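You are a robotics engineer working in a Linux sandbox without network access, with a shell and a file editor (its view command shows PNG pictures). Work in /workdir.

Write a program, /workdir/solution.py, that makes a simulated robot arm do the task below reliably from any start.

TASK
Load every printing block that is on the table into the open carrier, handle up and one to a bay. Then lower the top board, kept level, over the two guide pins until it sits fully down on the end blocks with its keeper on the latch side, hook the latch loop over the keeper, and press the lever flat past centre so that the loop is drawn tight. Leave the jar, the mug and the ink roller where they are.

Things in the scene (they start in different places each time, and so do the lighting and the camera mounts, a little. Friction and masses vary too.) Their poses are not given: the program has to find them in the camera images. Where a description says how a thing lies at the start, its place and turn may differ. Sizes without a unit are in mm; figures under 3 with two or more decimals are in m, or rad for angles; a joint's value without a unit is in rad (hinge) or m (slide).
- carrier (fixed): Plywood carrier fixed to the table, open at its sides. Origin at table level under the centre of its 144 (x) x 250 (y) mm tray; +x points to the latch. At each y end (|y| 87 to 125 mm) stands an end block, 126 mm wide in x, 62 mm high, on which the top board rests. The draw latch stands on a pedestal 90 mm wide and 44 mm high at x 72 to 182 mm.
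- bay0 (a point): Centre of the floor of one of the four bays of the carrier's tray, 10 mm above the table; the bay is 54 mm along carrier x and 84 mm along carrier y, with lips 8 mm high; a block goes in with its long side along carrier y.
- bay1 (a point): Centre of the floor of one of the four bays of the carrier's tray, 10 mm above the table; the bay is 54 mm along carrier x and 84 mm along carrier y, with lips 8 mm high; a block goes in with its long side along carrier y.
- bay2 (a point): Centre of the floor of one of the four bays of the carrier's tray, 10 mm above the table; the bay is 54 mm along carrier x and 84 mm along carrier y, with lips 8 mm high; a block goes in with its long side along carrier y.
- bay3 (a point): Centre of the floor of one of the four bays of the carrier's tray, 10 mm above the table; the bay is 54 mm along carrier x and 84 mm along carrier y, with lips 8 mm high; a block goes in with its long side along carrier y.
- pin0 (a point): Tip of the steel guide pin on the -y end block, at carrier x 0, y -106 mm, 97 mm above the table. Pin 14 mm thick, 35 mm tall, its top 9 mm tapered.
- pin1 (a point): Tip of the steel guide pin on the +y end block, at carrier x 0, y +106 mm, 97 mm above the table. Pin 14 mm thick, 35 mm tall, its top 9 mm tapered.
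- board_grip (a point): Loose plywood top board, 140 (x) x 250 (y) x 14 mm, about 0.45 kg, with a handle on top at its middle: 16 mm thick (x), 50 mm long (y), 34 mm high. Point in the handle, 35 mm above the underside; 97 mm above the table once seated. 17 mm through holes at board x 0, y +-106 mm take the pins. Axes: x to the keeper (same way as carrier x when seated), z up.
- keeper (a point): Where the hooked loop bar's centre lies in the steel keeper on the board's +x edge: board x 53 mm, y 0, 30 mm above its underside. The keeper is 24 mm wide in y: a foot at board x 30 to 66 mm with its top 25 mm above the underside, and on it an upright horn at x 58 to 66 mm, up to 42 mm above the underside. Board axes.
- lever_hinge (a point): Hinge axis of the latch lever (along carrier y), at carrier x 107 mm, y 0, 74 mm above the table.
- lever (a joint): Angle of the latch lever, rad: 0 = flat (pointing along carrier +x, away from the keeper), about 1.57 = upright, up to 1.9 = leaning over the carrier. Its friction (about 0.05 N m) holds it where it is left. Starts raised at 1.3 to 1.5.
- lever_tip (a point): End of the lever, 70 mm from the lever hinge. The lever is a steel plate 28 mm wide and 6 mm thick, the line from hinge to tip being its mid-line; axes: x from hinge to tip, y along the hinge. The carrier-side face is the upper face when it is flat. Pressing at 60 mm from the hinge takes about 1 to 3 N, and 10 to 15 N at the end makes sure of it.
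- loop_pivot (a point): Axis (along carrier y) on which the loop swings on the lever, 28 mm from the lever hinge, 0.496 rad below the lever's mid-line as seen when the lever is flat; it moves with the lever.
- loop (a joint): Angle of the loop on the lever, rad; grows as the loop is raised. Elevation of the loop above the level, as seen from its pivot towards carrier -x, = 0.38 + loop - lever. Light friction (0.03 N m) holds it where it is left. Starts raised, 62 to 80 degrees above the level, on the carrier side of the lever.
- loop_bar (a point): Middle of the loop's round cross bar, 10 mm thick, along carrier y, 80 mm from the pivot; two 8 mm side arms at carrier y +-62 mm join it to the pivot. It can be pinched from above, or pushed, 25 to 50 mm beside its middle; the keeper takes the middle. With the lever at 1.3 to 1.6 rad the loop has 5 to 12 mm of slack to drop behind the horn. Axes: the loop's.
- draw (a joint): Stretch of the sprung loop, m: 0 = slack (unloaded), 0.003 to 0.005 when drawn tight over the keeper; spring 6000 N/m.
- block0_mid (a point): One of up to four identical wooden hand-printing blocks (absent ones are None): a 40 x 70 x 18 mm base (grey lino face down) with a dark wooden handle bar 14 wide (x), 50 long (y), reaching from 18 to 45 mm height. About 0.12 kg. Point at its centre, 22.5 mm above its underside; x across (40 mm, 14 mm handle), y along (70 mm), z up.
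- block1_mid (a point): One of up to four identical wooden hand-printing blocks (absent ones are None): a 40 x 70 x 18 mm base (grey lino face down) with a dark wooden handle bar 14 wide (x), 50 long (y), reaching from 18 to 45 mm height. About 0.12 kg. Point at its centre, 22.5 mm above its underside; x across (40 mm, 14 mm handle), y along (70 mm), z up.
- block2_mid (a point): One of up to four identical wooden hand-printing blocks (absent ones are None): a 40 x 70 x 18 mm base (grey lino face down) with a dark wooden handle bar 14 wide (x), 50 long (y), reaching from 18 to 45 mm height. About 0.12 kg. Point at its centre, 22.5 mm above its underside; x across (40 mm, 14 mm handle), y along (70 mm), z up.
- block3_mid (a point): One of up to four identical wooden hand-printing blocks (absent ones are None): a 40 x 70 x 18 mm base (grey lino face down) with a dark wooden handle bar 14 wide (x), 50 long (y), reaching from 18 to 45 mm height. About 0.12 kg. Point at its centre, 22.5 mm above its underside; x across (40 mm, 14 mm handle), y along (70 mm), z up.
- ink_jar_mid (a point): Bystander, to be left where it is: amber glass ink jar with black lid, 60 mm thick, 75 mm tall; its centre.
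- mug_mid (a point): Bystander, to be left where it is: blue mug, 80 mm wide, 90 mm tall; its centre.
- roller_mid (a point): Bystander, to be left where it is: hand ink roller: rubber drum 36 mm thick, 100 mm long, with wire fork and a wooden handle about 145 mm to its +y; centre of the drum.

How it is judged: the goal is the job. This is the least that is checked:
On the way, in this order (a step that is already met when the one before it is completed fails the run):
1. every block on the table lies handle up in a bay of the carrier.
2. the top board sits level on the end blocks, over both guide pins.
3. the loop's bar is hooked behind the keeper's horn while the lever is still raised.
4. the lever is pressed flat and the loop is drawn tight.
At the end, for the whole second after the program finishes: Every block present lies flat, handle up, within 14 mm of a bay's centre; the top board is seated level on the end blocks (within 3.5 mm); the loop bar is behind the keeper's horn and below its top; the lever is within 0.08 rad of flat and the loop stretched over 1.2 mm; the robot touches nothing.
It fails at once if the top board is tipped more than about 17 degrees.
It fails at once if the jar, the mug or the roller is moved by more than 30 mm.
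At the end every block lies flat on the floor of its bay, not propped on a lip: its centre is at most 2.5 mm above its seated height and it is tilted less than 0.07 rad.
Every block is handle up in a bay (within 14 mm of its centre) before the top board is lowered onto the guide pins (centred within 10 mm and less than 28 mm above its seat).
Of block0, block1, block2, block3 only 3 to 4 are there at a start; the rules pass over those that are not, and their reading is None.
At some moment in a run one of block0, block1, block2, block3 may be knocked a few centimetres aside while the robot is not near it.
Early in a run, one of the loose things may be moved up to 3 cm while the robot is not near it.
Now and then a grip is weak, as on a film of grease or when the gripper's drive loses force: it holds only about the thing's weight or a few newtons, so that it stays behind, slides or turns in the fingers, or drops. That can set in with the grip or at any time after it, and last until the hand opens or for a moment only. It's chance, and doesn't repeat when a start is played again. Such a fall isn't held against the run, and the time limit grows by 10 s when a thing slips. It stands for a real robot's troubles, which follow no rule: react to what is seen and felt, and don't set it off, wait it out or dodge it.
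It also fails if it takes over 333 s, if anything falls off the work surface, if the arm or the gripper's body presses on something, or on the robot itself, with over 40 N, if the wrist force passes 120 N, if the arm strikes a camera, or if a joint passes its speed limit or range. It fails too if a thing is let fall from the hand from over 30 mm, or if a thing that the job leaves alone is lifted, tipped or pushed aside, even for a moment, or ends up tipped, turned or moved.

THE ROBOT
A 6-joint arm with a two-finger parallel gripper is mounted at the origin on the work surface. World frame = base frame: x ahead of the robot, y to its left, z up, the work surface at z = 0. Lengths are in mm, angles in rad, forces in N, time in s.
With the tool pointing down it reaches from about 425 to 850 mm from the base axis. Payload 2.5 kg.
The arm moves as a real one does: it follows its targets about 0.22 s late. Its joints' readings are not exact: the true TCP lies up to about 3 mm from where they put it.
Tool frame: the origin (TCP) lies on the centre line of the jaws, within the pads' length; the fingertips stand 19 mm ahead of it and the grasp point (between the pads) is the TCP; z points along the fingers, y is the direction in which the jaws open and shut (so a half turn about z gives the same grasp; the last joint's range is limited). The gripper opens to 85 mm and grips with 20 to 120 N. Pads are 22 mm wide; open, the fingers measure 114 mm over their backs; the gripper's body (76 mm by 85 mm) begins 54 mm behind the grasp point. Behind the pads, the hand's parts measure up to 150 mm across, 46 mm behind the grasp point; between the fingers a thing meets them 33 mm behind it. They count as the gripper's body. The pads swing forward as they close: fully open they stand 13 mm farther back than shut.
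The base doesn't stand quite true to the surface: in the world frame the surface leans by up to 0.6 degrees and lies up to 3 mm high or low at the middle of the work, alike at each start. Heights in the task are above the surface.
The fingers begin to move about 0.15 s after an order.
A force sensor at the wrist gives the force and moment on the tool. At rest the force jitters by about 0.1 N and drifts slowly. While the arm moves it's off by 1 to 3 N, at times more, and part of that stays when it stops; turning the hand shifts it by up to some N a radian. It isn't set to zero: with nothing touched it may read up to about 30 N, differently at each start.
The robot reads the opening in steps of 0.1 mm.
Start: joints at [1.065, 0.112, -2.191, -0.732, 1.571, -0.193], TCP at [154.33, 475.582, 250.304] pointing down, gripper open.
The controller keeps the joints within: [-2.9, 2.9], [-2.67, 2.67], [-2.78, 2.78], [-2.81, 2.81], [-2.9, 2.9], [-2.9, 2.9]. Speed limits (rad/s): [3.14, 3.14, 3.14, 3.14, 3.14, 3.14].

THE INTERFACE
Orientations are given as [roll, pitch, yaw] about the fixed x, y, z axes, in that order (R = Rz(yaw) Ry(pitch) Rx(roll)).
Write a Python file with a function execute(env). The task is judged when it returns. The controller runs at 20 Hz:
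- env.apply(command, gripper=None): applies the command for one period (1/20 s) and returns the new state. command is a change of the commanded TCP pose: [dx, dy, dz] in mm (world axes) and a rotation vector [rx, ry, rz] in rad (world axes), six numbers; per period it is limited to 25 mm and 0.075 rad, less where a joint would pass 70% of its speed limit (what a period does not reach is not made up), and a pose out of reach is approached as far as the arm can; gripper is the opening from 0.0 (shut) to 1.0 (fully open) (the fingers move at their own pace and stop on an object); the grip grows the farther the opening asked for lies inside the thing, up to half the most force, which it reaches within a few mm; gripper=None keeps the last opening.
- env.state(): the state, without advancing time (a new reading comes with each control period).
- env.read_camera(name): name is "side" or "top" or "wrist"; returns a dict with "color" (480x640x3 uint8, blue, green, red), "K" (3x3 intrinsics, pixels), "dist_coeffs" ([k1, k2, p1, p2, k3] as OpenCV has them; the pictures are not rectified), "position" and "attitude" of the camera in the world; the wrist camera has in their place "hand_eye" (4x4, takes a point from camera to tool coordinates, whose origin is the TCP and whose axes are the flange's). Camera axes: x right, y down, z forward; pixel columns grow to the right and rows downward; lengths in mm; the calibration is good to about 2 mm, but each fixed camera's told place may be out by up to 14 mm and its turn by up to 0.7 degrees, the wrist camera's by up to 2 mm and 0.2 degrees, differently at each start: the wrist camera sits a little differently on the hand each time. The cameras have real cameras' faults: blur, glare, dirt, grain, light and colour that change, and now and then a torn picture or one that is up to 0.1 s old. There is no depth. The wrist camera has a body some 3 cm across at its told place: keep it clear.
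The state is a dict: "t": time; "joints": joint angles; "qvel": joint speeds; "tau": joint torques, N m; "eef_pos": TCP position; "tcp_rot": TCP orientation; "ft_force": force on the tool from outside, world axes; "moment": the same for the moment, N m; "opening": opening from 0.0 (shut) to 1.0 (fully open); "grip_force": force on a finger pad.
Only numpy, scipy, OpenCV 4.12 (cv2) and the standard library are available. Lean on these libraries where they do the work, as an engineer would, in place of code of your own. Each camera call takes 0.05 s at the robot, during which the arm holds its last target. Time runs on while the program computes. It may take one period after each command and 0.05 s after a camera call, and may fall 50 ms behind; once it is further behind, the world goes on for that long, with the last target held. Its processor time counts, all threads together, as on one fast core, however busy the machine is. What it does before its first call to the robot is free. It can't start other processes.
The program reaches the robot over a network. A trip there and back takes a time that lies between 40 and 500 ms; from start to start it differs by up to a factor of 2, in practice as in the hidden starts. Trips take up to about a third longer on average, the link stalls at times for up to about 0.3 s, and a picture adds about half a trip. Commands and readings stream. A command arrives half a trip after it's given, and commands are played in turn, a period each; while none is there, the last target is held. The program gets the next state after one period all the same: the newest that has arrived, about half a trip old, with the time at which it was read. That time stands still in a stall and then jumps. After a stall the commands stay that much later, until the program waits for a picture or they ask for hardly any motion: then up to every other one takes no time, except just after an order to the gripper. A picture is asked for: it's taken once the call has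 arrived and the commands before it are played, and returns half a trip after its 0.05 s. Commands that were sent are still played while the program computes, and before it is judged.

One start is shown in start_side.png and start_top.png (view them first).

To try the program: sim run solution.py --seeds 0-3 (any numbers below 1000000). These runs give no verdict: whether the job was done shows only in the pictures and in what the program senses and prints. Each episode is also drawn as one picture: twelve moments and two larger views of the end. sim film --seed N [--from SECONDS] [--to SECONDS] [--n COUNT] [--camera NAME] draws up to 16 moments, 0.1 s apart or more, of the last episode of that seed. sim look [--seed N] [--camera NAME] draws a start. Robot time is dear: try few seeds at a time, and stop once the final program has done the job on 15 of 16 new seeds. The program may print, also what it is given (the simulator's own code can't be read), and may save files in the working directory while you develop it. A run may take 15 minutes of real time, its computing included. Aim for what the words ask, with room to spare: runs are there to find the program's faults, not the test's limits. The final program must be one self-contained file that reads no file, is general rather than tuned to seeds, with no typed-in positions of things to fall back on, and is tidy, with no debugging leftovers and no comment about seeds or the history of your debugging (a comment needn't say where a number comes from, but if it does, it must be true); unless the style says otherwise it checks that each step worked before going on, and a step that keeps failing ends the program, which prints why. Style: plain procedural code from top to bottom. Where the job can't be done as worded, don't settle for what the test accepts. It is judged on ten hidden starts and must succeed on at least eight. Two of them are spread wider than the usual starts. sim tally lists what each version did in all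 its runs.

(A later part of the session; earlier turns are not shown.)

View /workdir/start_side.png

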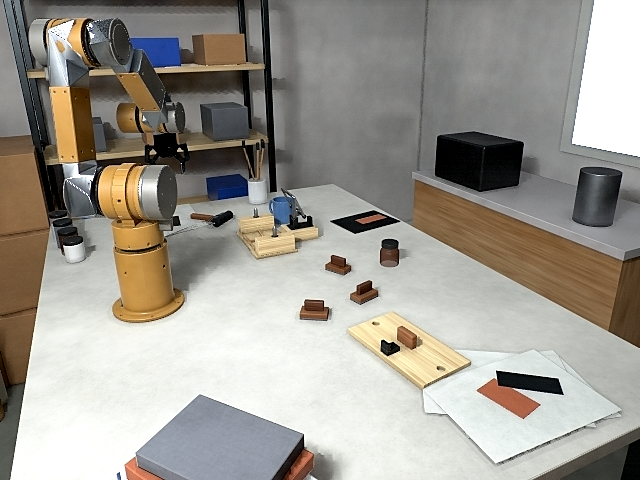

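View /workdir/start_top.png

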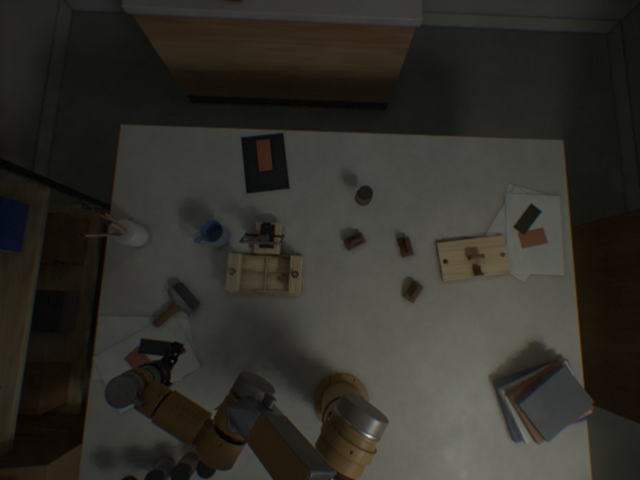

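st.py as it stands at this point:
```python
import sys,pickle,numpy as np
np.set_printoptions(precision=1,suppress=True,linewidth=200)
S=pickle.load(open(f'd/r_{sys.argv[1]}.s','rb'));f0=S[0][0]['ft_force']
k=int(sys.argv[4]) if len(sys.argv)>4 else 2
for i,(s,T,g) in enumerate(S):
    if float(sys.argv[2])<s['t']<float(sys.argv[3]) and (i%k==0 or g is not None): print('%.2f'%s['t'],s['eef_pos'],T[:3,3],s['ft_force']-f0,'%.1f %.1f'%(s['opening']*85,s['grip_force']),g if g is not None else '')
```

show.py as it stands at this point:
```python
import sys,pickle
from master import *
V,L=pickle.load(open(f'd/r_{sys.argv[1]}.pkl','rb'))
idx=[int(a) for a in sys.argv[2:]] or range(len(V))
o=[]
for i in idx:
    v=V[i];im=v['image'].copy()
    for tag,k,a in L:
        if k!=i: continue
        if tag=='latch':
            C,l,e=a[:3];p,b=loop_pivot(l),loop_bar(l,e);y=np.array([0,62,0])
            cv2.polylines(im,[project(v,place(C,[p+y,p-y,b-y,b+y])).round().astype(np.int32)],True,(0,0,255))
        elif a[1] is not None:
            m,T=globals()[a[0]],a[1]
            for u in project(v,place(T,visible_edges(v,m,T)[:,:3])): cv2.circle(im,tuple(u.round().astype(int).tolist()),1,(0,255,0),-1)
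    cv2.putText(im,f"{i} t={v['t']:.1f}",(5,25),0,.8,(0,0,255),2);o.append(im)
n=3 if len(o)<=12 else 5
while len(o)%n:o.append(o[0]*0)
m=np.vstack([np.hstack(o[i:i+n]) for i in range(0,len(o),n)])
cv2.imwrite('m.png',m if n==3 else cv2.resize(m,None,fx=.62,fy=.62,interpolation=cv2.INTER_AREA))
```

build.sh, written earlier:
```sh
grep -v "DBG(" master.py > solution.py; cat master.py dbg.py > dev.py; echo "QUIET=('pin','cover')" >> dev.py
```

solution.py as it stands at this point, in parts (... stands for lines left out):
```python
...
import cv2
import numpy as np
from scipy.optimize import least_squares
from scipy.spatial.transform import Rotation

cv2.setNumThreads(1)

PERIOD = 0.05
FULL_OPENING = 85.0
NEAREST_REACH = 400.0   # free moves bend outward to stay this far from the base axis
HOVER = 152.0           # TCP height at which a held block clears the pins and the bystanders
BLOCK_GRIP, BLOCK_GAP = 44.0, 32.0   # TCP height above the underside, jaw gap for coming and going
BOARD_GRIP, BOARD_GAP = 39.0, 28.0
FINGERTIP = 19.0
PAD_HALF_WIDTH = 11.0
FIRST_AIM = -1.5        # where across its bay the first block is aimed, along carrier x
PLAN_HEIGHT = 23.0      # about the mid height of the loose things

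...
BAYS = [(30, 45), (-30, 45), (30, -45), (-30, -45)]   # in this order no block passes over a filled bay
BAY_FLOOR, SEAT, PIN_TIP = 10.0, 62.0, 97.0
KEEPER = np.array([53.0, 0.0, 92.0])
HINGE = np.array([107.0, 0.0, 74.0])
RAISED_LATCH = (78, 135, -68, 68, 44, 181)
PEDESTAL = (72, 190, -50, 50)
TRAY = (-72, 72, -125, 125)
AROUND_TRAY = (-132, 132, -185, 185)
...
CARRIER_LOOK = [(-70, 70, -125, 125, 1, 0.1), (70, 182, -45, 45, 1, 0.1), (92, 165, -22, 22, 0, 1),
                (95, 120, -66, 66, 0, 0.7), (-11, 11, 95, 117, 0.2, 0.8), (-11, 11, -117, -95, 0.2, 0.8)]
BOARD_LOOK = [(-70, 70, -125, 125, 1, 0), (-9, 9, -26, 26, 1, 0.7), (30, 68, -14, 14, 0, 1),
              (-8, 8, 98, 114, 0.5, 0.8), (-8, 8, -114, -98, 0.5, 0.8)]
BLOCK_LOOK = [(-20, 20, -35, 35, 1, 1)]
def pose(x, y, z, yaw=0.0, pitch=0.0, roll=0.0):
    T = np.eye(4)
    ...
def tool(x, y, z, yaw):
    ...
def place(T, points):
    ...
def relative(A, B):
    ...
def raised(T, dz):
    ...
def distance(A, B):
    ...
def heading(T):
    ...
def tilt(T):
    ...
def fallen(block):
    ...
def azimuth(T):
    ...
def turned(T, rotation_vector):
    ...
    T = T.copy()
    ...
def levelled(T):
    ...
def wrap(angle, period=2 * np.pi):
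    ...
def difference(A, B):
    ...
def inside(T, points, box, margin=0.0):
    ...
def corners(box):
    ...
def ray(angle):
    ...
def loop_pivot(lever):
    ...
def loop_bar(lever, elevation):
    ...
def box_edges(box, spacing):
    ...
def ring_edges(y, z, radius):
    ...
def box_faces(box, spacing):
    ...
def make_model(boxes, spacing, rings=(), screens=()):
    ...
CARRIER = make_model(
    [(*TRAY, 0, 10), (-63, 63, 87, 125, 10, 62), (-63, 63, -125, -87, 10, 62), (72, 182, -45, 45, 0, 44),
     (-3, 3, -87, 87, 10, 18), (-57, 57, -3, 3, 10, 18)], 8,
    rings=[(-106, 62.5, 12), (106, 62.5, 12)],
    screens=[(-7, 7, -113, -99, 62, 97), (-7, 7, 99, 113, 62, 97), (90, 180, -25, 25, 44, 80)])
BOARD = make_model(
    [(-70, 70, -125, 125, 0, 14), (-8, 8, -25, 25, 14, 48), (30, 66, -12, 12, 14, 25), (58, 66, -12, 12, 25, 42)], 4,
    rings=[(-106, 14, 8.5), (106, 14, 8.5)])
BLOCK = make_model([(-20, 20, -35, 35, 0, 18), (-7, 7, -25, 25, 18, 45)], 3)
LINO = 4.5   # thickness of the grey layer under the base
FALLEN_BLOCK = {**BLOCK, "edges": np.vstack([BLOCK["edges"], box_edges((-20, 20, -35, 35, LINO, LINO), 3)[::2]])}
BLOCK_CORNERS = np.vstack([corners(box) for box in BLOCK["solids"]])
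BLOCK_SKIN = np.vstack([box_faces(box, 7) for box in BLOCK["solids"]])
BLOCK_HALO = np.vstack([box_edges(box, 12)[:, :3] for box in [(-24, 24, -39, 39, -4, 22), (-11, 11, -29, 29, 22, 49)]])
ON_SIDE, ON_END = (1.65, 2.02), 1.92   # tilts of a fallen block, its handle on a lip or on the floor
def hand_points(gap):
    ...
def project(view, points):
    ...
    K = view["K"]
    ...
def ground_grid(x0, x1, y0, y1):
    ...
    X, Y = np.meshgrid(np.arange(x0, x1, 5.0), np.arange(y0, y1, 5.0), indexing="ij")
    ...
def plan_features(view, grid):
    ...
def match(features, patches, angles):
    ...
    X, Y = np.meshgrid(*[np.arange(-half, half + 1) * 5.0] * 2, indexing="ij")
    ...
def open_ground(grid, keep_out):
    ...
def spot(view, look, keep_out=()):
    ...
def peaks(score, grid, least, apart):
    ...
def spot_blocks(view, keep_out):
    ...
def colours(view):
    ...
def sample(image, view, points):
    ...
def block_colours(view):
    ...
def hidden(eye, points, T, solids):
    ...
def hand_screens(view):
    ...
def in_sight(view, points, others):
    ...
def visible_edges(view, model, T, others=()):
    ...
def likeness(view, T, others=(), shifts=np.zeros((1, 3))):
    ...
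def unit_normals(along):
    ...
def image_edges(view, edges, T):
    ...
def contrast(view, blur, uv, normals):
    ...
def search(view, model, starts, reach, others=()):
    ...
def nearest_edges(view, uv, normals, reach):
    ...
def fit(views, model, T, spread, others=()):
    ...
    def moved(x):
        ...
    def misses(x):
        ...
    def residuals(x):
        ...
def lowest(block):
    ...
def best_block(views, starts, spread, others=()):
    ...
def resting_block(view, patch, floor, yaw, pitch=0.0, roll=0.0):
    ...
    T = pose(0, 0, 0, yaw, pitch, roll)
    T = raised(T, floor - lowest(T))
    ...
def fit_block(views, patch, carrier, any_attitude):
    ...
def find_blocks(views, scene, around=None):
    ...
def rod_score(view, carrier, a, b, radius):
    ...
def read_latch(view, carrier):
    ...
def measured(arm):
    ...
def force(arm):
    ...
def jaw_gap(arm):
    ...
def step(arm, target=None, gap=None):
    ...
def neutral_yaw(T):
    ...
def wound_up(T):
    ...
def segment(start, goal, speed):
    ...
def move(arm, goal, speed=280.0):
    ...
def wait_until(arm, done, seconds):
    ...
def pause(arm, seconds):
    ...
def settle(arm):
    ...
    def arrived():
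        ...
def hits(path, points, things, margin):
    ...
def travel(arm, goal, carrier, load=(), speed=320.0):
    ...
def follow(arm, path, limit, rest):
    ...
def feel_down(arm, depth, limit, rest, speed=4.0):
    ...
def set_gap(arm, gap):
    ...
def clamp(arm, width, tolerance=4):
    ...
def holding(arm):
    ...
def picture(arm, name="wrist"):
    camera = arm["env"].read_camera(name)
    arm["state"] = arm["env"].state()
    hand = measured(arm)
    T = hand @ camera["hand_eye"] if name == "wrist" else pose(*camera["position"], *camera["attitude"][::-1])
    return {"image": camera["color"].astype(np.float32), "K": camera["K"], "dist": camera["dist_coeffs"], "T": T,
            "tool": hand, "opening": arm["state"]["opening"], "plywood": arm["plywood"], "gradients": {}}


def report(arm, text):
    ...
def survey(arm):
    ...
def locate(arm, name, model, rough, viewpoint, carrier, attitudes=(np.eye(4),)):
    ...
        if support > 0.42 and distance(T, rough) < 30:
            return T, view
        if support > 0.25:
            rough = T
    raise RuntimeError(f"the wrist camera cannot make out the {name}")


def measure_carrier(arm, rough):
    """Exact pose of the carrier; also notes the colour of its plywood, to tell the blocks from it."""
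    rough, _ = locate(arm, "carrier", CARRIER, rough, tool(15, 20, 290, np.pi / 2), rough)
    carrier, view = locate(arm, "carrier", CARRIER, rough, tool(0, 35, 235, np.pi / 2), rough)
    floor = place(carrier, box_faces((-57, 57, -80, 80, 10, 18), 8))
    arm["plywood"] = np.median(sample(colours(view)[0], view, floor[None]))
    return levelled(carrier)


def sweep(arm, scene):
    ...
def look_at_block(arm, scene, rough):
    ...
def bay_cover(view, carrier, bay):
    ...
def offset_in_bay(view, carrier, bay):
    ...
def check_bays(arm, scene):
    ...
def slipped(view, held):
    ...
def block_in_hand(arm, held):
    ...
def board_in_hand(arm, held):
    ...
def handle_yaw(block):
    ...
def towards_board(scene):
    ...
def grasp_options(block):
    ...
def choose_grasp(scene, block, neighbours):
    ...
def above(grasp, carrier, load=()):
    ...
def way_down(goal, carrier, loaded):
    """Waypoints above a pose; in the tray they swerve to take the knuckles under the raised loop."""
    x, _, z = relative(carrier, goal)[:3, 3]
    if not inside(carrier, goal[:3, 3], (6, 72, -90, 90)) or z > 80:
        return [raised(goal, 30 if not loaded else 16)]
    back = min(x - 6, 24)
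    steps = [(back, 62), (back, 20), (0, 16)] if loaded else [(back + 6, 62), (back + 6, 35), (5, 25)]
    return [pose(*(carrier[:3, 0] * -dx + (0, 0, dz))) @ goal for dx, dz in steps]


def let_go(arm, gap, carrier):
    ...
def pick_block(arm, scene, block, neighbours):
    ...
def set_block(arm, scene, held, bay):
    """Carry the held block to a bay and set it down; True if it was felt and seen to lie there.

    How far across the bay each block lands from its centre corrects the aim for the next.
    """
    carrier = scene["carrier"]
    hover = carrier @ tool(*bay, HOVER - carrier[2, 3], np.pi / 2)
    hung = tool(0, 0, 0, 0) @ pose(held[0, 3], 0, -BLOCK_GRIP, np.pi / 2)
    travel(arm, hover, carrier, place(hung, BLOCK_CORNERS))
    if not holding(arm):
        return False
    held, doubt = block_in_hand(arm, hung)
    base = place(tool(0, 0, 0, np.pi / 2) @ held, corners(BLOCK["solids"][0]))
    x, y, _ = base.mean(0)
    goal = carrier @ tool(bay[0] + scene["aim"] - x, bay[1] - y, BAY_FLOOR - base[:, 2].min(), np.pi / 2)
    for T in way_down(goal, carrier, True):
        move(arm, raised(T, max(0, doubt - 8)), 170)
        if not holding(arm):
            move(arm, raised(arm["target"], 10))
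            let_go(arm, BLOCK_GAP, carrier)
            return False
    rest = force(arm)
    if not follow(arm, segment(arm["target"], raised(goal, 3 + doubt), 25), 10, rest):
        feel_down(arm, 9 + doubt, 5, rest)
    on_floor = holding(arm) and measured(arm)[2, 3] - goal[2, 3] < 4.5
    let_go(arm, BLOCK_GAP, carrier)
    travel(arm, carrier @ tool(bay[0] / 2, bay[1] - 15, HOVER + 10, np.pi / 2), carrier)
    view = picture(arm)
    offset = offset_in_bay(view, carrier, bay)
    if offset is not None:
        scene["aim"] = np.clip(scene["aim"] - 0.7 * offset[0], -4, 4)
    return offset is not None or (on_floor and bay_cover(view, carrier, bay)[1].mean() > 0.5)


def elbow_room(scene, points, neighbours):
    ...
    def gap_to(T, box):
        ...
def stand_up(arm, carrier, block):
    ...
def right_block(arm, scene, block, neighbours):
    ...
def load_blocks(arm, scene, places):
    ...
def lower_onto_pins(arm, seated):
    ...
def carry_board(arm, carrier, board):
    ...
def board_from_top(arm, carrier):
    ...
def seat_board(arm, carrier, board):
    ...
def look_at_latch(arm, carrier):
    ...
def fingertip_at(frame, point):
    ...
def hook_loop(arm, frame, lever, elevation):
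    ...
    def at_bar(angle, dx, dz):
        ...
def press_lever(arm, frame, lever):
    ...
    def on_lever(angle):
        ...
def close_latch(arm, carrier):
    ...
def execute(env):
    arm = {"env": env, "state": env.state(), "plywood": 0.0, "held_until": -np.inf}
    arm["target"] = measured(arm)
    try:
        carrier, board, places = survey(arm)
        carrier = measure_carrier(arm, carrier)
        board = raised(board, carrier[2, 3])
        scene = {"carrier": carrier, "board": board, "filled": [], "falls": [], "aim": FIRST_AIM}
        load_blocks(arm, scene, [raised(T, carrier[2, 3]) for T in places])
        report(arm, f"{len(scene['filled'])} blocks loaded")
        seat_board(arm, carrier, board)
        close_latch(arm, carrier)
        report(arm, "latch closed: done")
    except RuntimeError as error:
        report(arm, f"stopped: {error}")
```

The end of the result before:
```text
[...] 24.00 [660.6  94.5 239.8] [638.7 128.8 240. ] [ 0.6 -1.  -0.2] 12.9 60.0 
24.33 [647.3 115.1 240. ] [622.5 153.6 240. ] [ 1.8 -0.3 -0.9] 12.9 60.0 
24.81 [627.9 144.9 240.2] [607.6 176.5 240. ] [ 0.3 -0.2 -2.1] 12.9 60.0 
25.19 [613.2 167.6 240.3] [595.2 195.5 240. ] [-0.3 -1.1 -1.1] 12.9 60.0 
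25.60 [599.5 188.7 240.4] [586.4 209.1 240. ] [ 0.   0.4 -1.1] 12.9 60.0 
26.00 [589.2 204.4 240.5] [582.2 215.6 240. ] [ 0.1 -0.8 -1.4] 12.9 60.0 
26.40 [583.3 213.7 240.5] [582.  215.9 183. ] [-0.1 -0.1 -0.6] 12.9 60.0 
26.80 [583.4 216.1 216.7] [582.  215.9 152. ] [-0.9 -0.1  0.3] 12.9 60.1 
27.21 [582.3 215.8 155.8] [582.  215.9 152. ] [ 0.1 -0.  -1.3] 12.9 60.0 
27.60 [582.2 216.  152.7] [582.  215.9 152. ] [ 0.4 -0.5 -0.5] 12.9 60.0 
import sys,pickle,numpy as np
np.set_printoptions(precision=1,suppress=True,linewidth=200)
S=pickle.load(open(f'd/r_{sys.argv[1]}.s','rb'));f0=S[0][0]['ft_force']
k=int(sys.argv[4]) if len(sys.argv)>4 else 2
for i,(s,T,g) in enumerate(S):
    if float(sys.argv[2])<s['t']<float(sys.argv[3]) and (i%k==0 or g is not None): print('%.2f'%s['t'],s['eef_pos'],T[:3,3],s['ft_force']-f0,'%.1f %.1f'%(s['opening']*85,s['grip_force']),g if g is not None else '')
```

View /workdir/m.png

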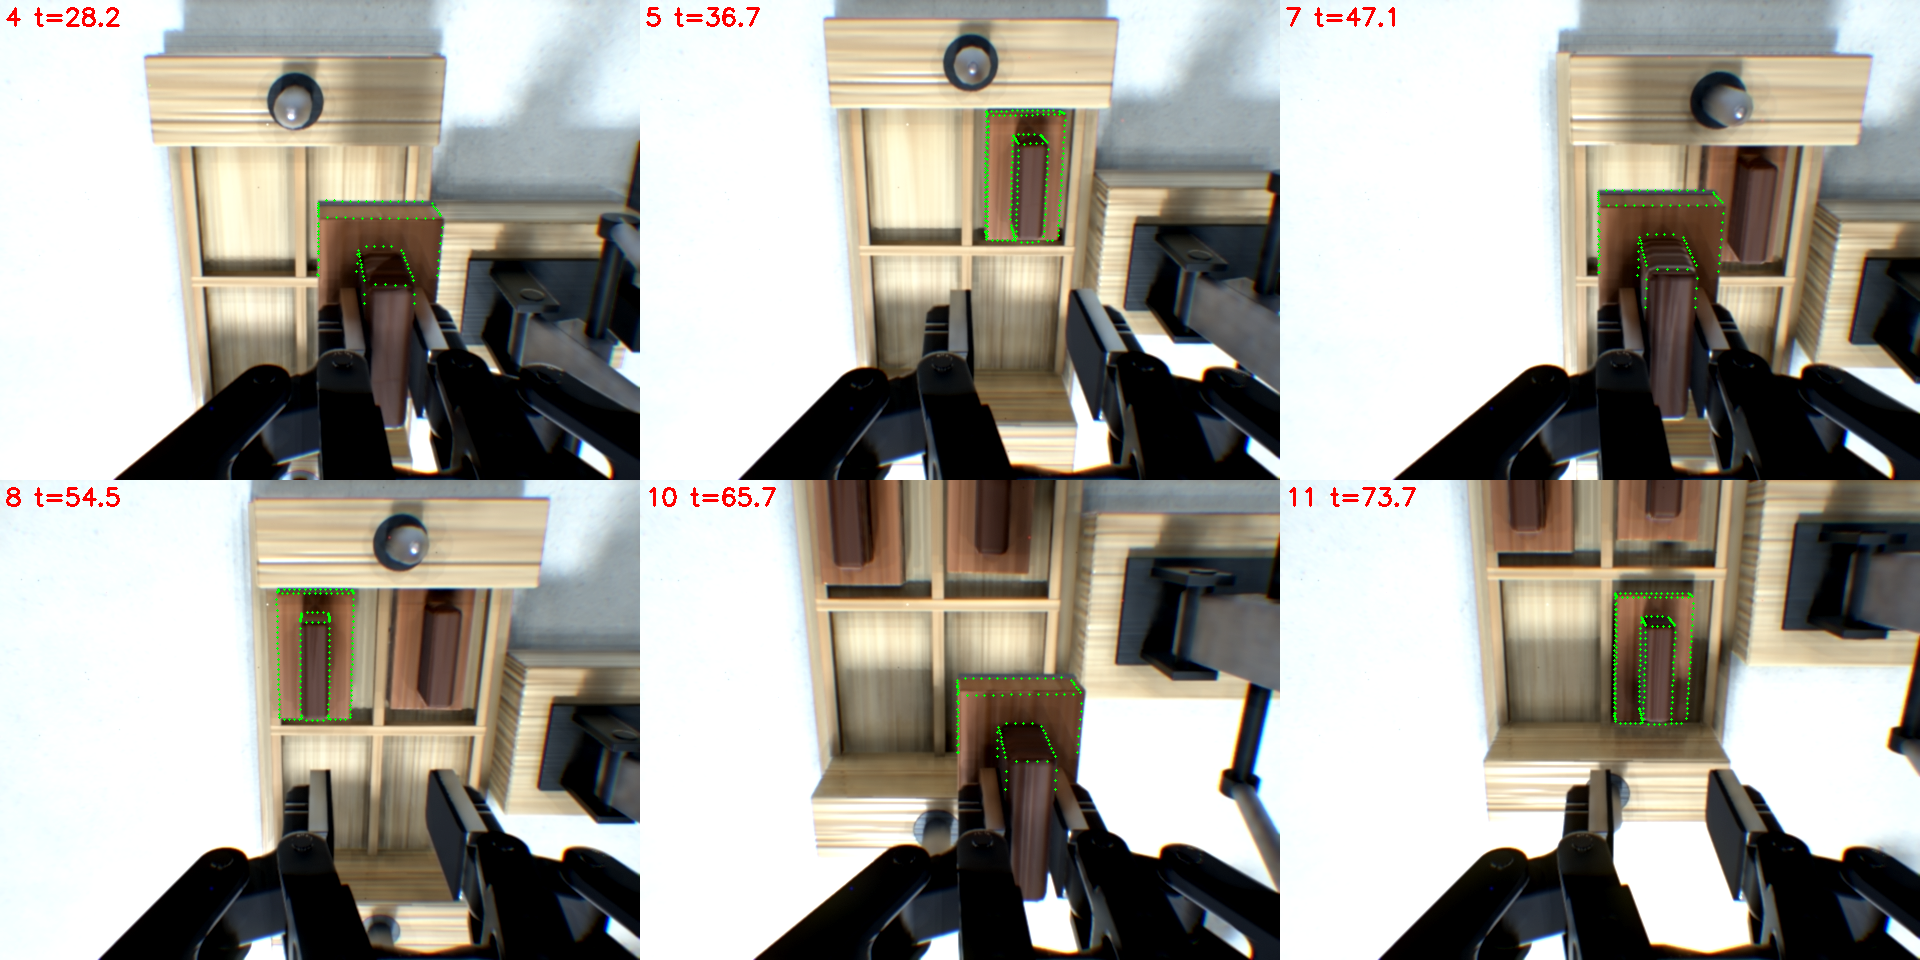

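```bash
cd /workdir && cp master.py master_v12.py && python3 - <<'E'
s=open('master.py').read()
def rep(a,b):
    global s
    assert s.count(a)==1,a
    s=s.replace(a,b)
rep("BLOCK_GRIP, BLOCK_GAP = 44.0, 32.0","BLOCK_GRIP, BLOCK_GAP = 46.0, 32.0")
rep('''    T = hand @ camera["hand_eye"] if name == "wrist" else pose(*camera["position"], *camera["attitude"][::-1])
''','''    if name == "wrist":
        T = raised(hand @ camera["hand_eye"], arm["camera_lift"])
    else:
        T = pose(*camera["position"], *camera["attitude"][::-1])
''')
rep('''def measure_carrier(arm, rough):
    """Exact pose of the carrier; also notes the colour of its plywood, to tell the blocks from it."""
''','''def touch_carrier(arm, carrier):
    """How much higher an end block's top is felt with the shut fingers than it was seen."""
    tops = [carrier @ tool(-40, y, SEAT + FINGERTIP, np.pi / 2) for y in (-106, 106)]
    top = max(tops, key=lambda T: np.hypot(*T[:2, 3]))
    step(arm, gap=0.0)
    move(arm, raised(top, 70))
    for _ in range(3):
        move(arm, raised(top, 10), 120)
        settle(arm)
        met = feel_down(arm, 18, 5, force(arm))
        error = measured(arm)[2, 3] - top[2, 3]
        DBG('touch', met, error)
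        move(arm, raised(top, 70), 160)
        if met and error < 8:
            return error
    raise RuntimeError("the carrier's end block is not felt where it is seen")


def measure_carrier(arm, rough):
    """Exact pose of the carrier.

    Also notes the colour of its plywood, to tell the blocks from it, and the wrist camera's error in height.
    """
''')
rep('''    return levelled(carrier)

''','''    arm["camera_lift"] = touch_carrier(arm, levelled(carrier))
    return raised(levelled(carrier), arm["camera_lift"])

''')
rep('''"plywood": 0.0, "held''','''"plywood": 0.0, "camera_lift": 0.0, "held''')
rep("feel_down(arm, 9 + doubt, 5, rest)","feel_down(arm, 11 + doubt, 5, rest)")
rep("steps = [(back, 62), (back, 20), (0, 16)] if loaded","steps = [(back, 60), (back, 18), (0, 14)] if loaded")
open('master.py','w').write(s)
E
sh build.sh; sim run dev.py --seeds 115,102 > o5.txt 2>&1; grep -v found o5.txt | cut -c1-170
```

```text
seed 115: ran (189.46 s, 15.39 s of it while the program computed)
  peaks (forces smoothed over 0.04 s; joint_speed as a share of its limit): {'wrist_N': 25.66, 'joint_speed': 0.34}
  printed:
       6.4 carrier [1] [558.99 166.9    0.2    8.53  -0.02  -0.09] 0.63
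       8.5 carrier [2] [558.93 166.99  -0.66   8.49   0.05  -0.04] 0.59
       13.2 touch  True 4.97
       17.4 grasp  [701.61  32.03  47.79 -81.9    0.   180.  ] 32.0 14 0
      27.8 s  a block did not reach its bay
       45.3 grasp  [672.76  65.12  47.2  -82.3    0.   180.  ] 32.0 14 0
       64.2 in_hand [9] [ 584.    197.86  108.75 -171.48   -0.01    6.29] 0.95 0.0 [ 0.64  6.3   2.73  0.02 -0.01  6.3 ]
       68.3 set  -2.16 [-1.51 -0.51  6.98]
       72.3 bay [10] [582.07 212.49  14.18   9.41  -0.11   0.01] 1.48 [-0.41 -3.41 -0.13  0.92 -0.11  0.01] 1.0 0.0
      72.3 s  block set in the bay at (30, 45)
       75.5 grasp  [ 485.18 -142.25   46.81   90.75    0.    180.  ] 32.0 14 0
       83.1 in_hand [12] [ 522.28  207.73  106.02 -171.05    0.06   -1.17] 1.44 1.46 [ 0.22 -0.73  0.03  0.46  0.06 -1.16]
       87.1 set  -2.21 [-2.52 -0.46  7.75]
       90.4 bay [13] [522.66 208.38  13.87   8.48   0.06  -0.02] 1.68 [ 0.24  1.29 -0.44 -0.01  0.06 -0.02] 1.0 0.0
      90.4 s  block set in the bay at (-30, 45)
       93.8 grasp  [616.25 -84.1   46.74  16.57   0.   180.  ] 32.0 14 0
       102.2 in_hand [15] [ 594.48  125.04  107.77 -171.31   -0.45   -0.27] 1.57 1.61 [ 1.02  1.65  1.77  0.2  -0.45 -0.27]
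       106.4 set  -2.67 [-1.87 -0.32  7.62]
       110.7 bay [16] [594.99 126.14  14.34   8.85  -0.12  -0.01] 1.61 [-0.36 -0.72  0.03  0.36 -0.12 -0.01] 1.0 0.0
     110.7 s  block set in the bay at (30, -45)
     128.8 s  3 blocks loaded
       134.4 top board [22] [ 559.66 -427.32    3.75  178.79   -0.13   -0.1 ] 0.74
       134.4 off  [ -87.01 -587.91  -62.55  170.3    -0.13   -0.1 ]
       146.8 in_hand [23] [558.98 164.42 123.96   8.71  -0.07   0.13] 0.58 [-0.32 -2.51 -0.34  0.22 -0.07  0.13]
       157.9 short  1.0
       161.2 top board [24] [560.39 167.6   66.94   8.41  -0.1    0.08] 0.75
       161.2 off  [ 1.53  0.39  0.63 -0.08 -0.1   0.08]
     161.2 s  top board seated
       164.9 latch [25] [560.08 169.17   4.47   8.49   0.     0.  ] 1.38 1.29 False 0.72 0.64 [ 1.46  1.98 62.32 -0.29 -0.52  0.58]
     164.9 s  lever at 1.38 rad, loop at 1.29 rad
       174.5 hook  True 90.99 [-3.71 -0.66  5.16]
       176.7 latch [26] [560.38 168.99   4.76   8.49   0.     0.  ] 1.34 -0.03 False 0.72 0.66 [ 1.73  1.77 62.9  -0.25 -0.51  0.66]
     176.7 s  lever at 1.34 rad, loop at -0.03 rad
       185.2 press  True 72.76 [-10.66  -1.68  10.25]
       187.7 latch [27] [560.33 169.08   4.55   8.49   0.     0.  ] -0.04 0.39 True 0.65 0.63 [ 1.69  1.86 62.47 -0.23 -0.4   0.64]
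     187.7 s  lever at -0.04 rad, loop drawn
     187.7 s  latch closed: done
    saved 46698.0
seed 102: ran (166.86 s, 5.36 s of it while the program computed)
  peaks (forces smoothed over 0.04 s; joint_speed as a share of its limit): {'wrist_N': 49.85, 'joint_speed': 0.45}
  printed:
       6.2 carrier [1] [410.68 276.93   2.78  -4.71   0.02  -0.04] 0.68
       8.5 carrier [2] [410.46 277.39   2.96  -4.67   0.01   0.01] 0.62
       14.3 touch  True 2.08
       20.5 grasp  [ 350.93 -268.77   46.6   -82.78    0.   -180.  ] 32.0 14 0
       30.4 in_hand [4] [443.23 318.46 107.12 175.7   -0.04  11.26] 1.16 1.09 [ 0.67  1.41  1.11  0.37 -0.04 11.26]
       34.6 set  -2.48 [-2.81 -1.29  7.8 ]
       39.1 bay [5] [443.88 319.61  14.98  -3.71  -0.17   0.11] 1.21 [-0.13 -0.2  -0.06  0.95 -0.17  0.11] 0.7 0.0
      39.1 s  block set in the bay at (30, 45)
       44.3 grasp  [ 713.94  -70.61   48.35   91.39    0.   -180.  ] 32.0 14 0
       53.8 in_hand [7] [383.28 320.44  90.63 175.52   0.17  15.36] 0.0 0.0 [  0.58   4.3  -15.38   0.18   0.17  15.36]
       57.2 set  -0.41 [-1.47 -2.37  6.84]
       60.9 bay [8] [383.9  327.54  14.66  -4.14  -0.05  -0.01] 1.41 [-0.55  2.82 -0.39  0.53 -0.05 -0.01] 0.93 0.0
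      60.9 s  block set in the bay at (-30, 45)
       64.4 grasp  [497.25  55.07  48.52  12.99   0.   180.  ] 32.0 14 0
       73.2 in_hand [10] [430.65 224.63  92.26 175.4   -0.02  15.28] 0.0 0.0 [  5.57   5.92 -13.75   0.06  -0.02  15.28]
       77.2 set  -1.55 [-2.37 -1.62  6.95]
       81.9 bay [11] [437.25 228.89  15.14  -4.2   -0.25   0.1 ] 1.25 [ 0.65 -1.16  0.1   0.46 -0.25  0.1 ] 0.96 0.0
      81.9 s  block set in the bay at (30, -45)
     103.3 s  3 blocks loaded
       109.2 top board [19] [ 546.44 -249.65    3.33  174.14   -0.17   -0.01] 0.7
       109.2 off  [ 178.43 -514.23  -63.72  178.81   -0.17   -0.01]
       121.8 in_hand [20] [409.89 275.82 124.65  -4.41  -0.04  -0.02] 0.55 [-0.41 -1.64 -0.39  0.25 -0.04 -0.02]
       133.5 short  0.05
       137.3 top board [21] [412.15 277.77  66.55  -4.59  -0.06   0.18] 0.73
       137.3 off  [ 1.65  0.51 -0.49  0.08 -0.06  0.18]
     137.3 s  top board seated
       141.3 latch [22] [411.49 278.53   4.7   -4.67   0.     0.  ] 1.44 1.17 False 0.65 0.45 [ 0.93  1.22 61.31 -0.01  0.42  0.69]
     141.3 s  lever at 1.44 rad, loop at 1.17 rad
       150.8 hook  True 91.39 [-4.96 -1.54  6.27]
       153.6 latch [23] [411.83 278.6    4.6   -4.67   0.     0.  ] 1.38 -0.03 False 0.7 0.53 [ 1.27  1.32 61.12 -0.07 -0.    0.52]
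     153.6 s  lever at 1.38 rad, loop at -0.03 rad
       162.1 press  True 73.47 [-9.65 -3.54 10.7 ]
       165.1 latch [24] [411.94 278.56   4.68  -4.67   0.     0.  ] -0.04 0.39 True 0.7 0.53 [ 1.38  1.29 61.27 -0.05 -0.02  0.56]
     165.1 s  lever at -0.04 rad, loop drawn
     165.1 s  latch closed: done
    saved 64827.0
seed 102 drawn, picture: /workdir/pics/film_39_102.png
seed 115 drawn, picture: /workdir/pics/film_39_115.png
2 run
```

```bash
cd /workdir && python3 st.py 46698 24.5 28.2 2 | cut -c1-200; grep found o5.txt | head -12; sim tally | tail -2; python3 show.py 46698 4 5 6 7 8 9
```

View /workdir/m.png

```text
24.61 [701.2  32.1  54. ] [701.6  32.   47.8] [ 1.   0.9 -0.4] 32.0 0.0 
24.71 [701.5  32.1  50.9] [701.6  32.   47.8] [ 0.8  0.5 -0.1] 32.0 0.0 
24.82 [701.6  32.   49.2] [701.6  32.   47.8] [ 0.9 -0.  -0. ] 32.0 0.0 
24.90 [701.7  32.   48.7] [701.6  32.   47.8] [ 0.7 -0.1  0.4] 32.0 0.0 
25.01 [701.8  32.   48.4] [701.6  32.   47.8] [0.8 0.1 0.4] 32.0 0.0 
25.12 [701.7  32.   48.2] [701.6  32.   47.8] [0.8 0.4 0.2] 32.0 0.0 
25.20 [701.7  32.   48. ] [701.6  32.   47.8] [0.7 0.1 0. ] 32.0 0.0 
25.31 [701.7  32.   47.9] [701.6  32.   47.8] [0.8 0.2 0.2] 32.0 0.0 
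25.35 [701.7  32.   47.9] [701.6  32.   47.8] [0.8 0.1 0.1] 32.0 0.0 0.0
25.41 [701.7  32.   47.9] [701.6  32.   47.8] [0.6 0.2 0.1] 32.0 0.0 
25.48 [701.7  32.   47.9] [701.6  32.   47.8] [0.9 0.3 0.2] 32.0 0.0 
25.61 [701.6  32.   47.8] [701.6  32.   47.8] [1.1 0.2 0. ] 32.0 0.0 
25.70 [701.6  32.   47.8] [701.6  32.   47.8] [1.  0.2 0.3] 28.4 0.0 
25.82 [701.8  32.   48.1] [701.6  32.   47.8] [ 1.6 -0.1  0.5] 12.5 63.1 
25.90 [701.8  32.   48. ] [701.6  32.   47.8] [ 1.6  0.2 -0.4] 12.5 62.9 
26.01 [701.8  32.   48. ] [701.6  32.   47.8] [1.1 0.  0.2] 12.5 62.9 
26.11 [701.7  32.   47.9] [701.6  32.   47.8] [ 1.3 -0.  -0.4] 13.7 8.0 
26.20 [701.7  32.   47.9] [701.6  32.   47.8] [ 1.1 -0.2 -0.5] 13.9 5.8 32.0
26.32 [701.7  32.   47.9] [701.6  32.   47.8] [ 1.   0.1 -0.2] 13.9 5.7 
26.41 [701.7  32.   47.9] [701.6  32.   47.8] [ 1.   0.  -0.4] 13.9 5.7 
26.51 [701.7  32.   47.9] [701.6  32.   47.8] [ 1.1  0.2 -0.3] 13.9 5.7 
26.60 [701.7  32.   47.9] [701.6  32.   47.8] [1.  0.1 0. ] 24.6 0.0 
26.70 [701.7  32.   47.9] [701.6  32.   49.5] [ 1.   0.1 -0. ] 32.0 0.0 
26.82 [701.7  32.   47.9] [701.6  32.   59.6] [1.2 0.3 0.1] 32.0 0.0 
26.91 [701.7  32.   47.9] [701.6  32.   71.8] [0.8 0.  0.1] 32.0 0.0 
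27.01 [701.7  32.   47.9] [701.6  32.   77.8] [ 0.8  0.1 -0.1] 32.0 0.0 
27.11 [700.8  32.   49.6] [701.6  32.   81.4] [-0.2 -0.6 -0.7] 32.0 0.0 
27.22 [701.6  32.   59.8] [701.6  32.   90.8] [0.9 0.7 0.2] 32.0 0.0 
27.29 [702.6  31.9  68.4] [701.6  32.  103.9] [0.4 0.1 2. ] 32.0 0.0 
27.40 [702.5  31.9  75.7] [701.6  32.  118.6] [1.  0.4 0.2] 32.0 0.0 
27.51 [701.2  32.   80.7] [701.6  32.  132.8] [ 0.9 -0.1  0.6] 32.0 0.0 
27.61 [701.2  32.   90. ] [701.6  32.  144.3] [ 0.6 -1.7  0.3] 32.0 0.0 
27.71 [701.6  32.  102.6] [701.6  32.  151.1] [-0.3 -0.8  0.4] 32.0 0.0 
27.82 [701.2  32.  117. ] [701.6  32.  152. ] [ 0.9  0.  -0.4] 32.0 0.0 85.0
27.91 [701.6  32.  129.4] [701.6  32.  165.7] [1.  0.1 0.2] 32.0 0.0 
28.00 [702.1  32.  140.1] [701.6  32.  191.3] [0.2 0.7 1. ] 32.0 0.0 
28.09 [702.1  32.  146.8] [701.6  32.  205. ] [1.3 0.3 0.4] 32.0 0.0 
       17.4 found [3] [701.7   32.08   1.79   8.1   -0.12   0.05] 1.66
       17.4 found [3] [699.52  45.52   3.51   7.72  -0.1    0.01] 1.07
       37.6 found [6] [670.4   77.08   2.2    8.36   0.04   0.06] 1.62
       37.6 found [6] [615.68 -72.63   4.83 107.72   0.01   0.02] 0.71
       37.6 found [6] [667.57  96.6    2.7    8.14   0.06   0.01] 1.12
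       45.3 found [8] [671.2   77.04   1.2    7.7   -0.06   0.02] 1.38
       75.5 found [11] [ 485.13 -142.29    0.81    0.75    0.06   -0.05] 1.67
       75.5 found [11] [ 484.87 -128.37    2.74    0.37   -0.01    0.04] 1.15
       93.8 found [14] [616.25 -84.25   0.74 106.57   0.18   0.05] 1.55
       93.8 found [14] [632.54 -79.22   2.52 107.12   0.11   0.01] 0.96
       93.8 found [14] [638.41 -93.23   4.51  17.22  -0.05  -0.05] 0.78
       118.9 found [19] [763.14 -93.16   4.54  67.49   0.01   0.02] 0.77
version 14, dev.py: 2 runs, on seeds 102,115; peak wrist force 50 N, highest fall 0 mm, largest shift of a thing to be left alone 0 mm
The program as it stands hasn't run.
```

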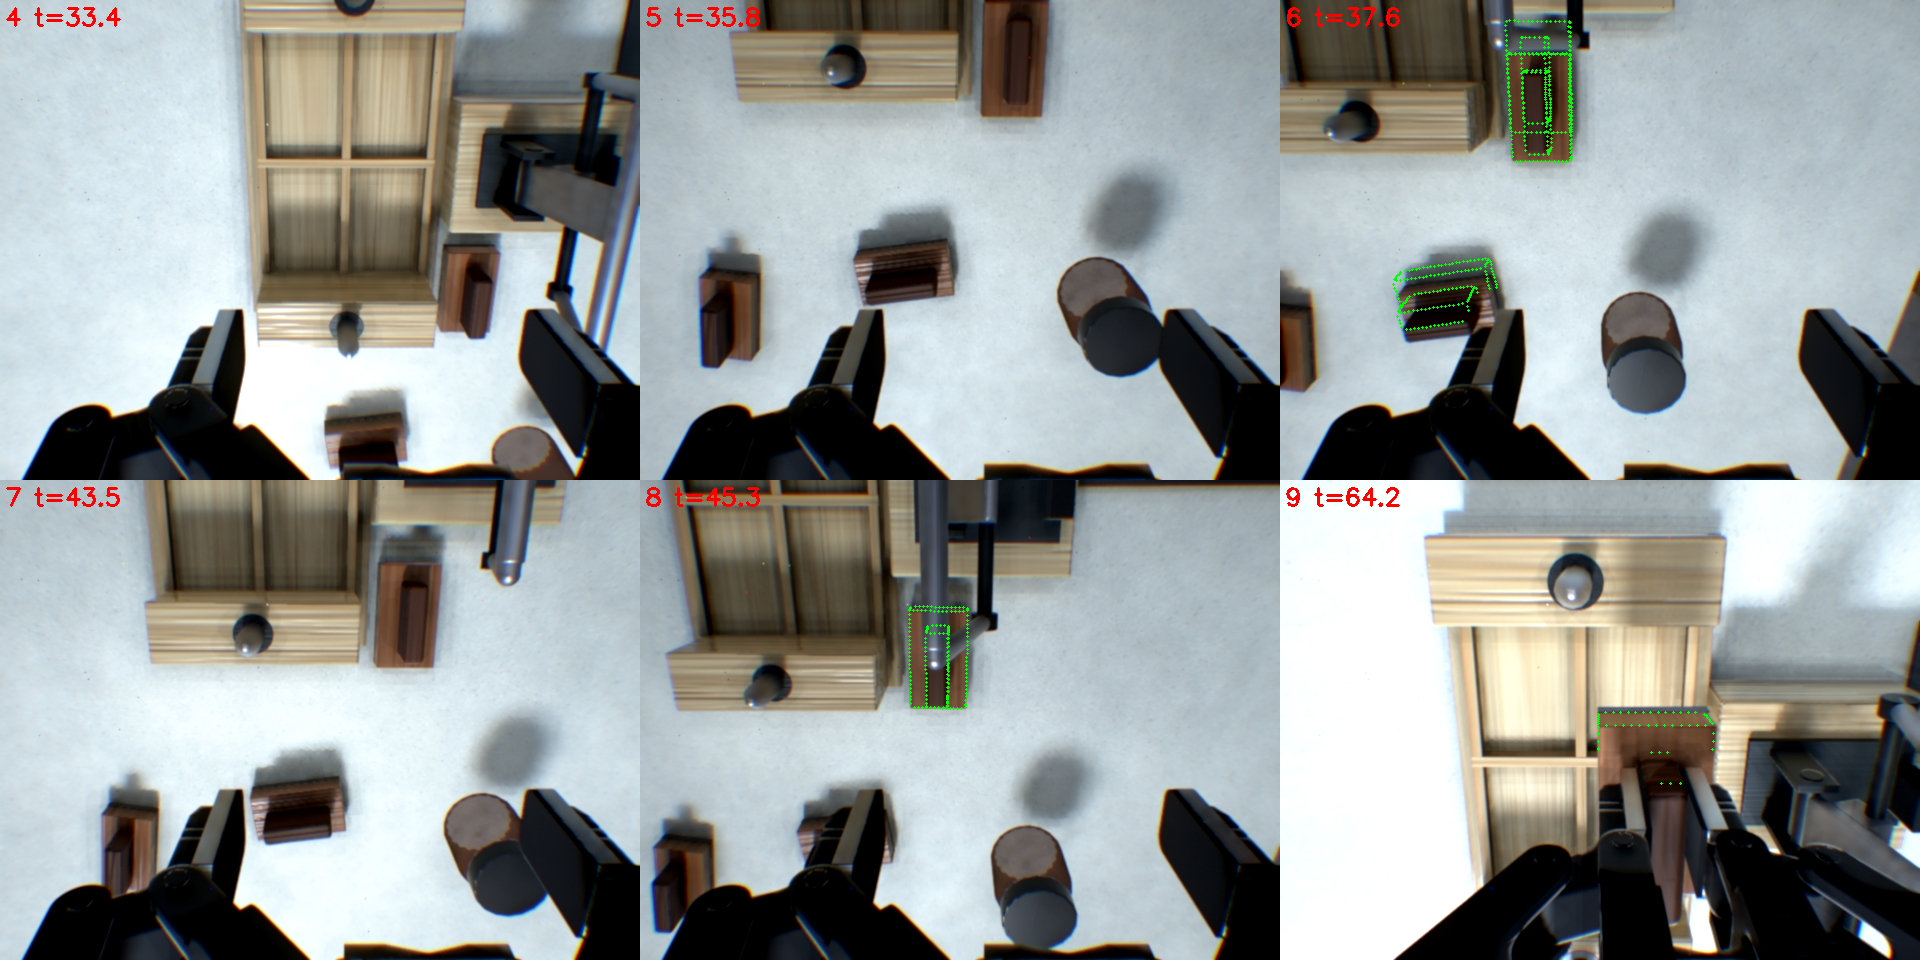

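```bash
cd /workdir && (cat master.py dbg.py drop.py; echo "QUIET=('pin','cover')"; echo "PLAN=lambda r:{1:r.uniform(-200,-120)}") > dev.py; cat drop.py; sim run dev.py --seeds 7 > o6.txt 2>&1; cut -c1-170 o6.txt
```

```text

QUIET=('pin','cover')
_step2=step; _D=dict(n=0,k=0,C=None,t=0,plan=None)
_mc=measure_carrier
def measure_carrier(arm, rough):
    _D['C']=_mc(arm, rough); rng=np.random.default_rng(int(_D['C'][0,3])); _D['plan']=PLAN(rng); return _D['C']
_set=set_block
def set_block(arm,scene,held,bay):
    _D['k']+=1; _D['armed']=_D['plan'].get(_D['k']); r=_set(arm,scene,held,bay); _D['armed']=None; return r
_cb=carry_board
def carry_board(arm,c,b):
    _D['armed']=_D['plan'].pop('board',None); _cb(arm,c,b); _D['armed']=None
def step(arm,target=None,gap=None):
    if _D.get('armed') is not None and target is not None and arm['state']['grip_force']>20 and relative(_D['C'],target)[1,3]>_D['armed']:
        print('FORCED DROP',arm['state']['t'],relative(_D['C'],target)[:3,3]); _D['armed']=None; _D['t']=9; gap=19
    if _D['t']:
        _D['t']-=1
        if not _D['t']: gap=0
    _step2(arm,target,gap)
seed 7: ran (164.85 s, 5.67 s of it while the program computed)
  peaks (forces smoothed over 0.04 s; joint_speed as a share of its limit): {'wrist_N': 34.82, 'joint_speed': 0.32}
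  printed:
       6.4 carrier [1] [500.74 187.35   3.63   3.06  -0.04  -0.05] 0.67
       8.6 carrier [2] [500.72 187.77   3.67   3.    -0.06  -0.12] 0.61
       14.6 touch  True 0.84
       18.9 found [3] [646.09 -99.52   1.29  19.09  -0.04   0.  ] 1.34
       18.9 grasp  [646.07 -99.53  47.29 109.09   0.   180.  ] 32.0 14 0
       26.7 in_hand [4] [ 527.13  238.67  103.68 -176.73    0.01  -15.15] 1.24 1.32 [  0.97  -4.47  -2.32   0.27   0.01 -15.16]
       33.2 set  -2.93 [0.24 0.92 4.96]
       37.6 bay [5] [526.12 235.01  13.81   3.67  -0.07   0.05] 1.41 [-2.16  0.85 -0.71  0.67 -0.07  0.05] 0.96 0.0
      37.6 s  block set in the bay at (30, 45)
       41.3 found [6] [ 668.65 -205.77    0.86   96.08   -0.01    0.02] 1.1
       41.3 found [6] [ 572.59 -229.18    1.71   11.17   -0.08   -0.05] 1.37
       41.3 grasp  [ 572.52 -229.16   47.71  101.17    0.    180.  ] 32.0 14 0
       49.4 in_hand [7] [ 467.54  231.99  102.4  -176.54    0.08   -4.25] 1.05 1.15 [ 0.81 -0.92 -3.6   0.46  0.08 -4.24]
       54.0 set  -0.9 [-1.85 -1.68  6.55]
       57.4 bay [8] [469.16 232.41  14.76   3.46  -0.11  -0.02] 1.53 [ 0.82  1.23  0.25  0.46 -0.11 -0.02] 0.98 0.0
      57.4 s  block set in the bay at (-30, 45)
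       61.2 found [9] [ 666.19 -203.41   -0.16   96.95    0.13    0.04] 1.4
       61.2 found [9] [ 684.28 -201.32    3.93  104.21    0.04    0.  ] 0.78
       61.2 grasp  [ 666.21 -203.3    45.84    6.95    0.    180.  ] 32.0 14 0
       70.2 in_hand [10] [ 532.63  141.04  102.52 -177.08    0.07    0.27] 1.24 1.34 [ 0.56  3.27 -3.49 -0.08  0.07  0.26]
       75.3 set  -3.15 [-1.94 -0.83  8.4 ]
       79.7 bay [11] [533.6  143.49  14.39   3.22  -0.07   0.06] 1.41 [ 0.52 -0.94 -0.12  0.23 -0.07  0.06] 0.98 0.0
      79.7 s  block set in the bay at (30, -45)
       82.8 found [12] [ 421.15 -107.53    2.97  123.49    0.12    0.02] 1.56
       84.9 found [13] [ 426.75 -104.34    2.8   123.93   -0.14    0.04] 1.46
       84.9 grasp  [ 426.84 -104.41   48.8    33.93    0.    180.  ] 32.0 14 0
       92.0 in_hand [14] [ 472.37  140.22   98.15 -176.85    0.02   -7.55] 1.04 1.16 [ 0.78  1.   -7.85  0.15  0.02 -7.54]
       97.2 set  2.84 [-1.52 -1.03  6.76]
       100.6 bay [15] [473.   140.52  14.53   3.38  -0.12   0.05] 1.45 [-0.15 -0.74  0.01  0.38 -0.12  0.05] 0.99 0.0
     100.6 s  block set in the bay at (-30, -45)
     102.8 s  4 blocks loaded
       108.6 top board [17] [ 531.31 -415.45    4.03  177.55   -0.11   -0.15] 0.67
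       108.6 off  [  -1.   -604.    -62.48  174.55   -0.11   -0.15]
       120.9 in_hand [18] [500.16 186.32 123.74   3.27  -0.08  -0.16] 0.62 [-0.62 -1.39 -0.78  0.27 -0.08 -0.16]
       132.2 short  0.72
       135.8 top board [19] [501.95 187.86  66.79   2.99  -0.11   0.03] 0.68
       135.8 off  [ 1.23  0.03  0.27 -0.01 -0.11  0.03]
     135.8 s  top board seated
       140.0 latch [20] [500.66 190.37   4.48   3.     0.     0.  ] 1.36 1.3 False 0.79 0.64 [ 0.08  2.6  61.94 -0.11 -0.01  0.52]
     140.0 s  lever at 1.36 rad, loop at 1.30 rad
       149.6 hook  True 91.15 [-3.32 -1.1   5.84]
       152.0 latch [21] [500.63 190.41   4.5    3.     0.     0.  ] 1.34 -0.03 False 0.81 0.61 [ 0.04  2.64 61.97 -0.14  0.01  0.51]
     152.0 s  lever at 1.34 rad, loop at -0.03 rad
       160.3 press  True 73.17 [-9.65 -2.27 10.01]
       163.2 latch [22] [500.69 190.44   4.5    3.     0.     0.  ] -0.04 0.39 True 0.76 0.61 [ 0.11  2.67 61.98 -0.15  0.09  0.49]
     163.2 s  lever at -0.04 rad, loop drawn
     163.2 s  latch closed: done
    saved 42797.0
seed 7 drawn, picture: /workdir/pics/film_40_7.png
1 run
```

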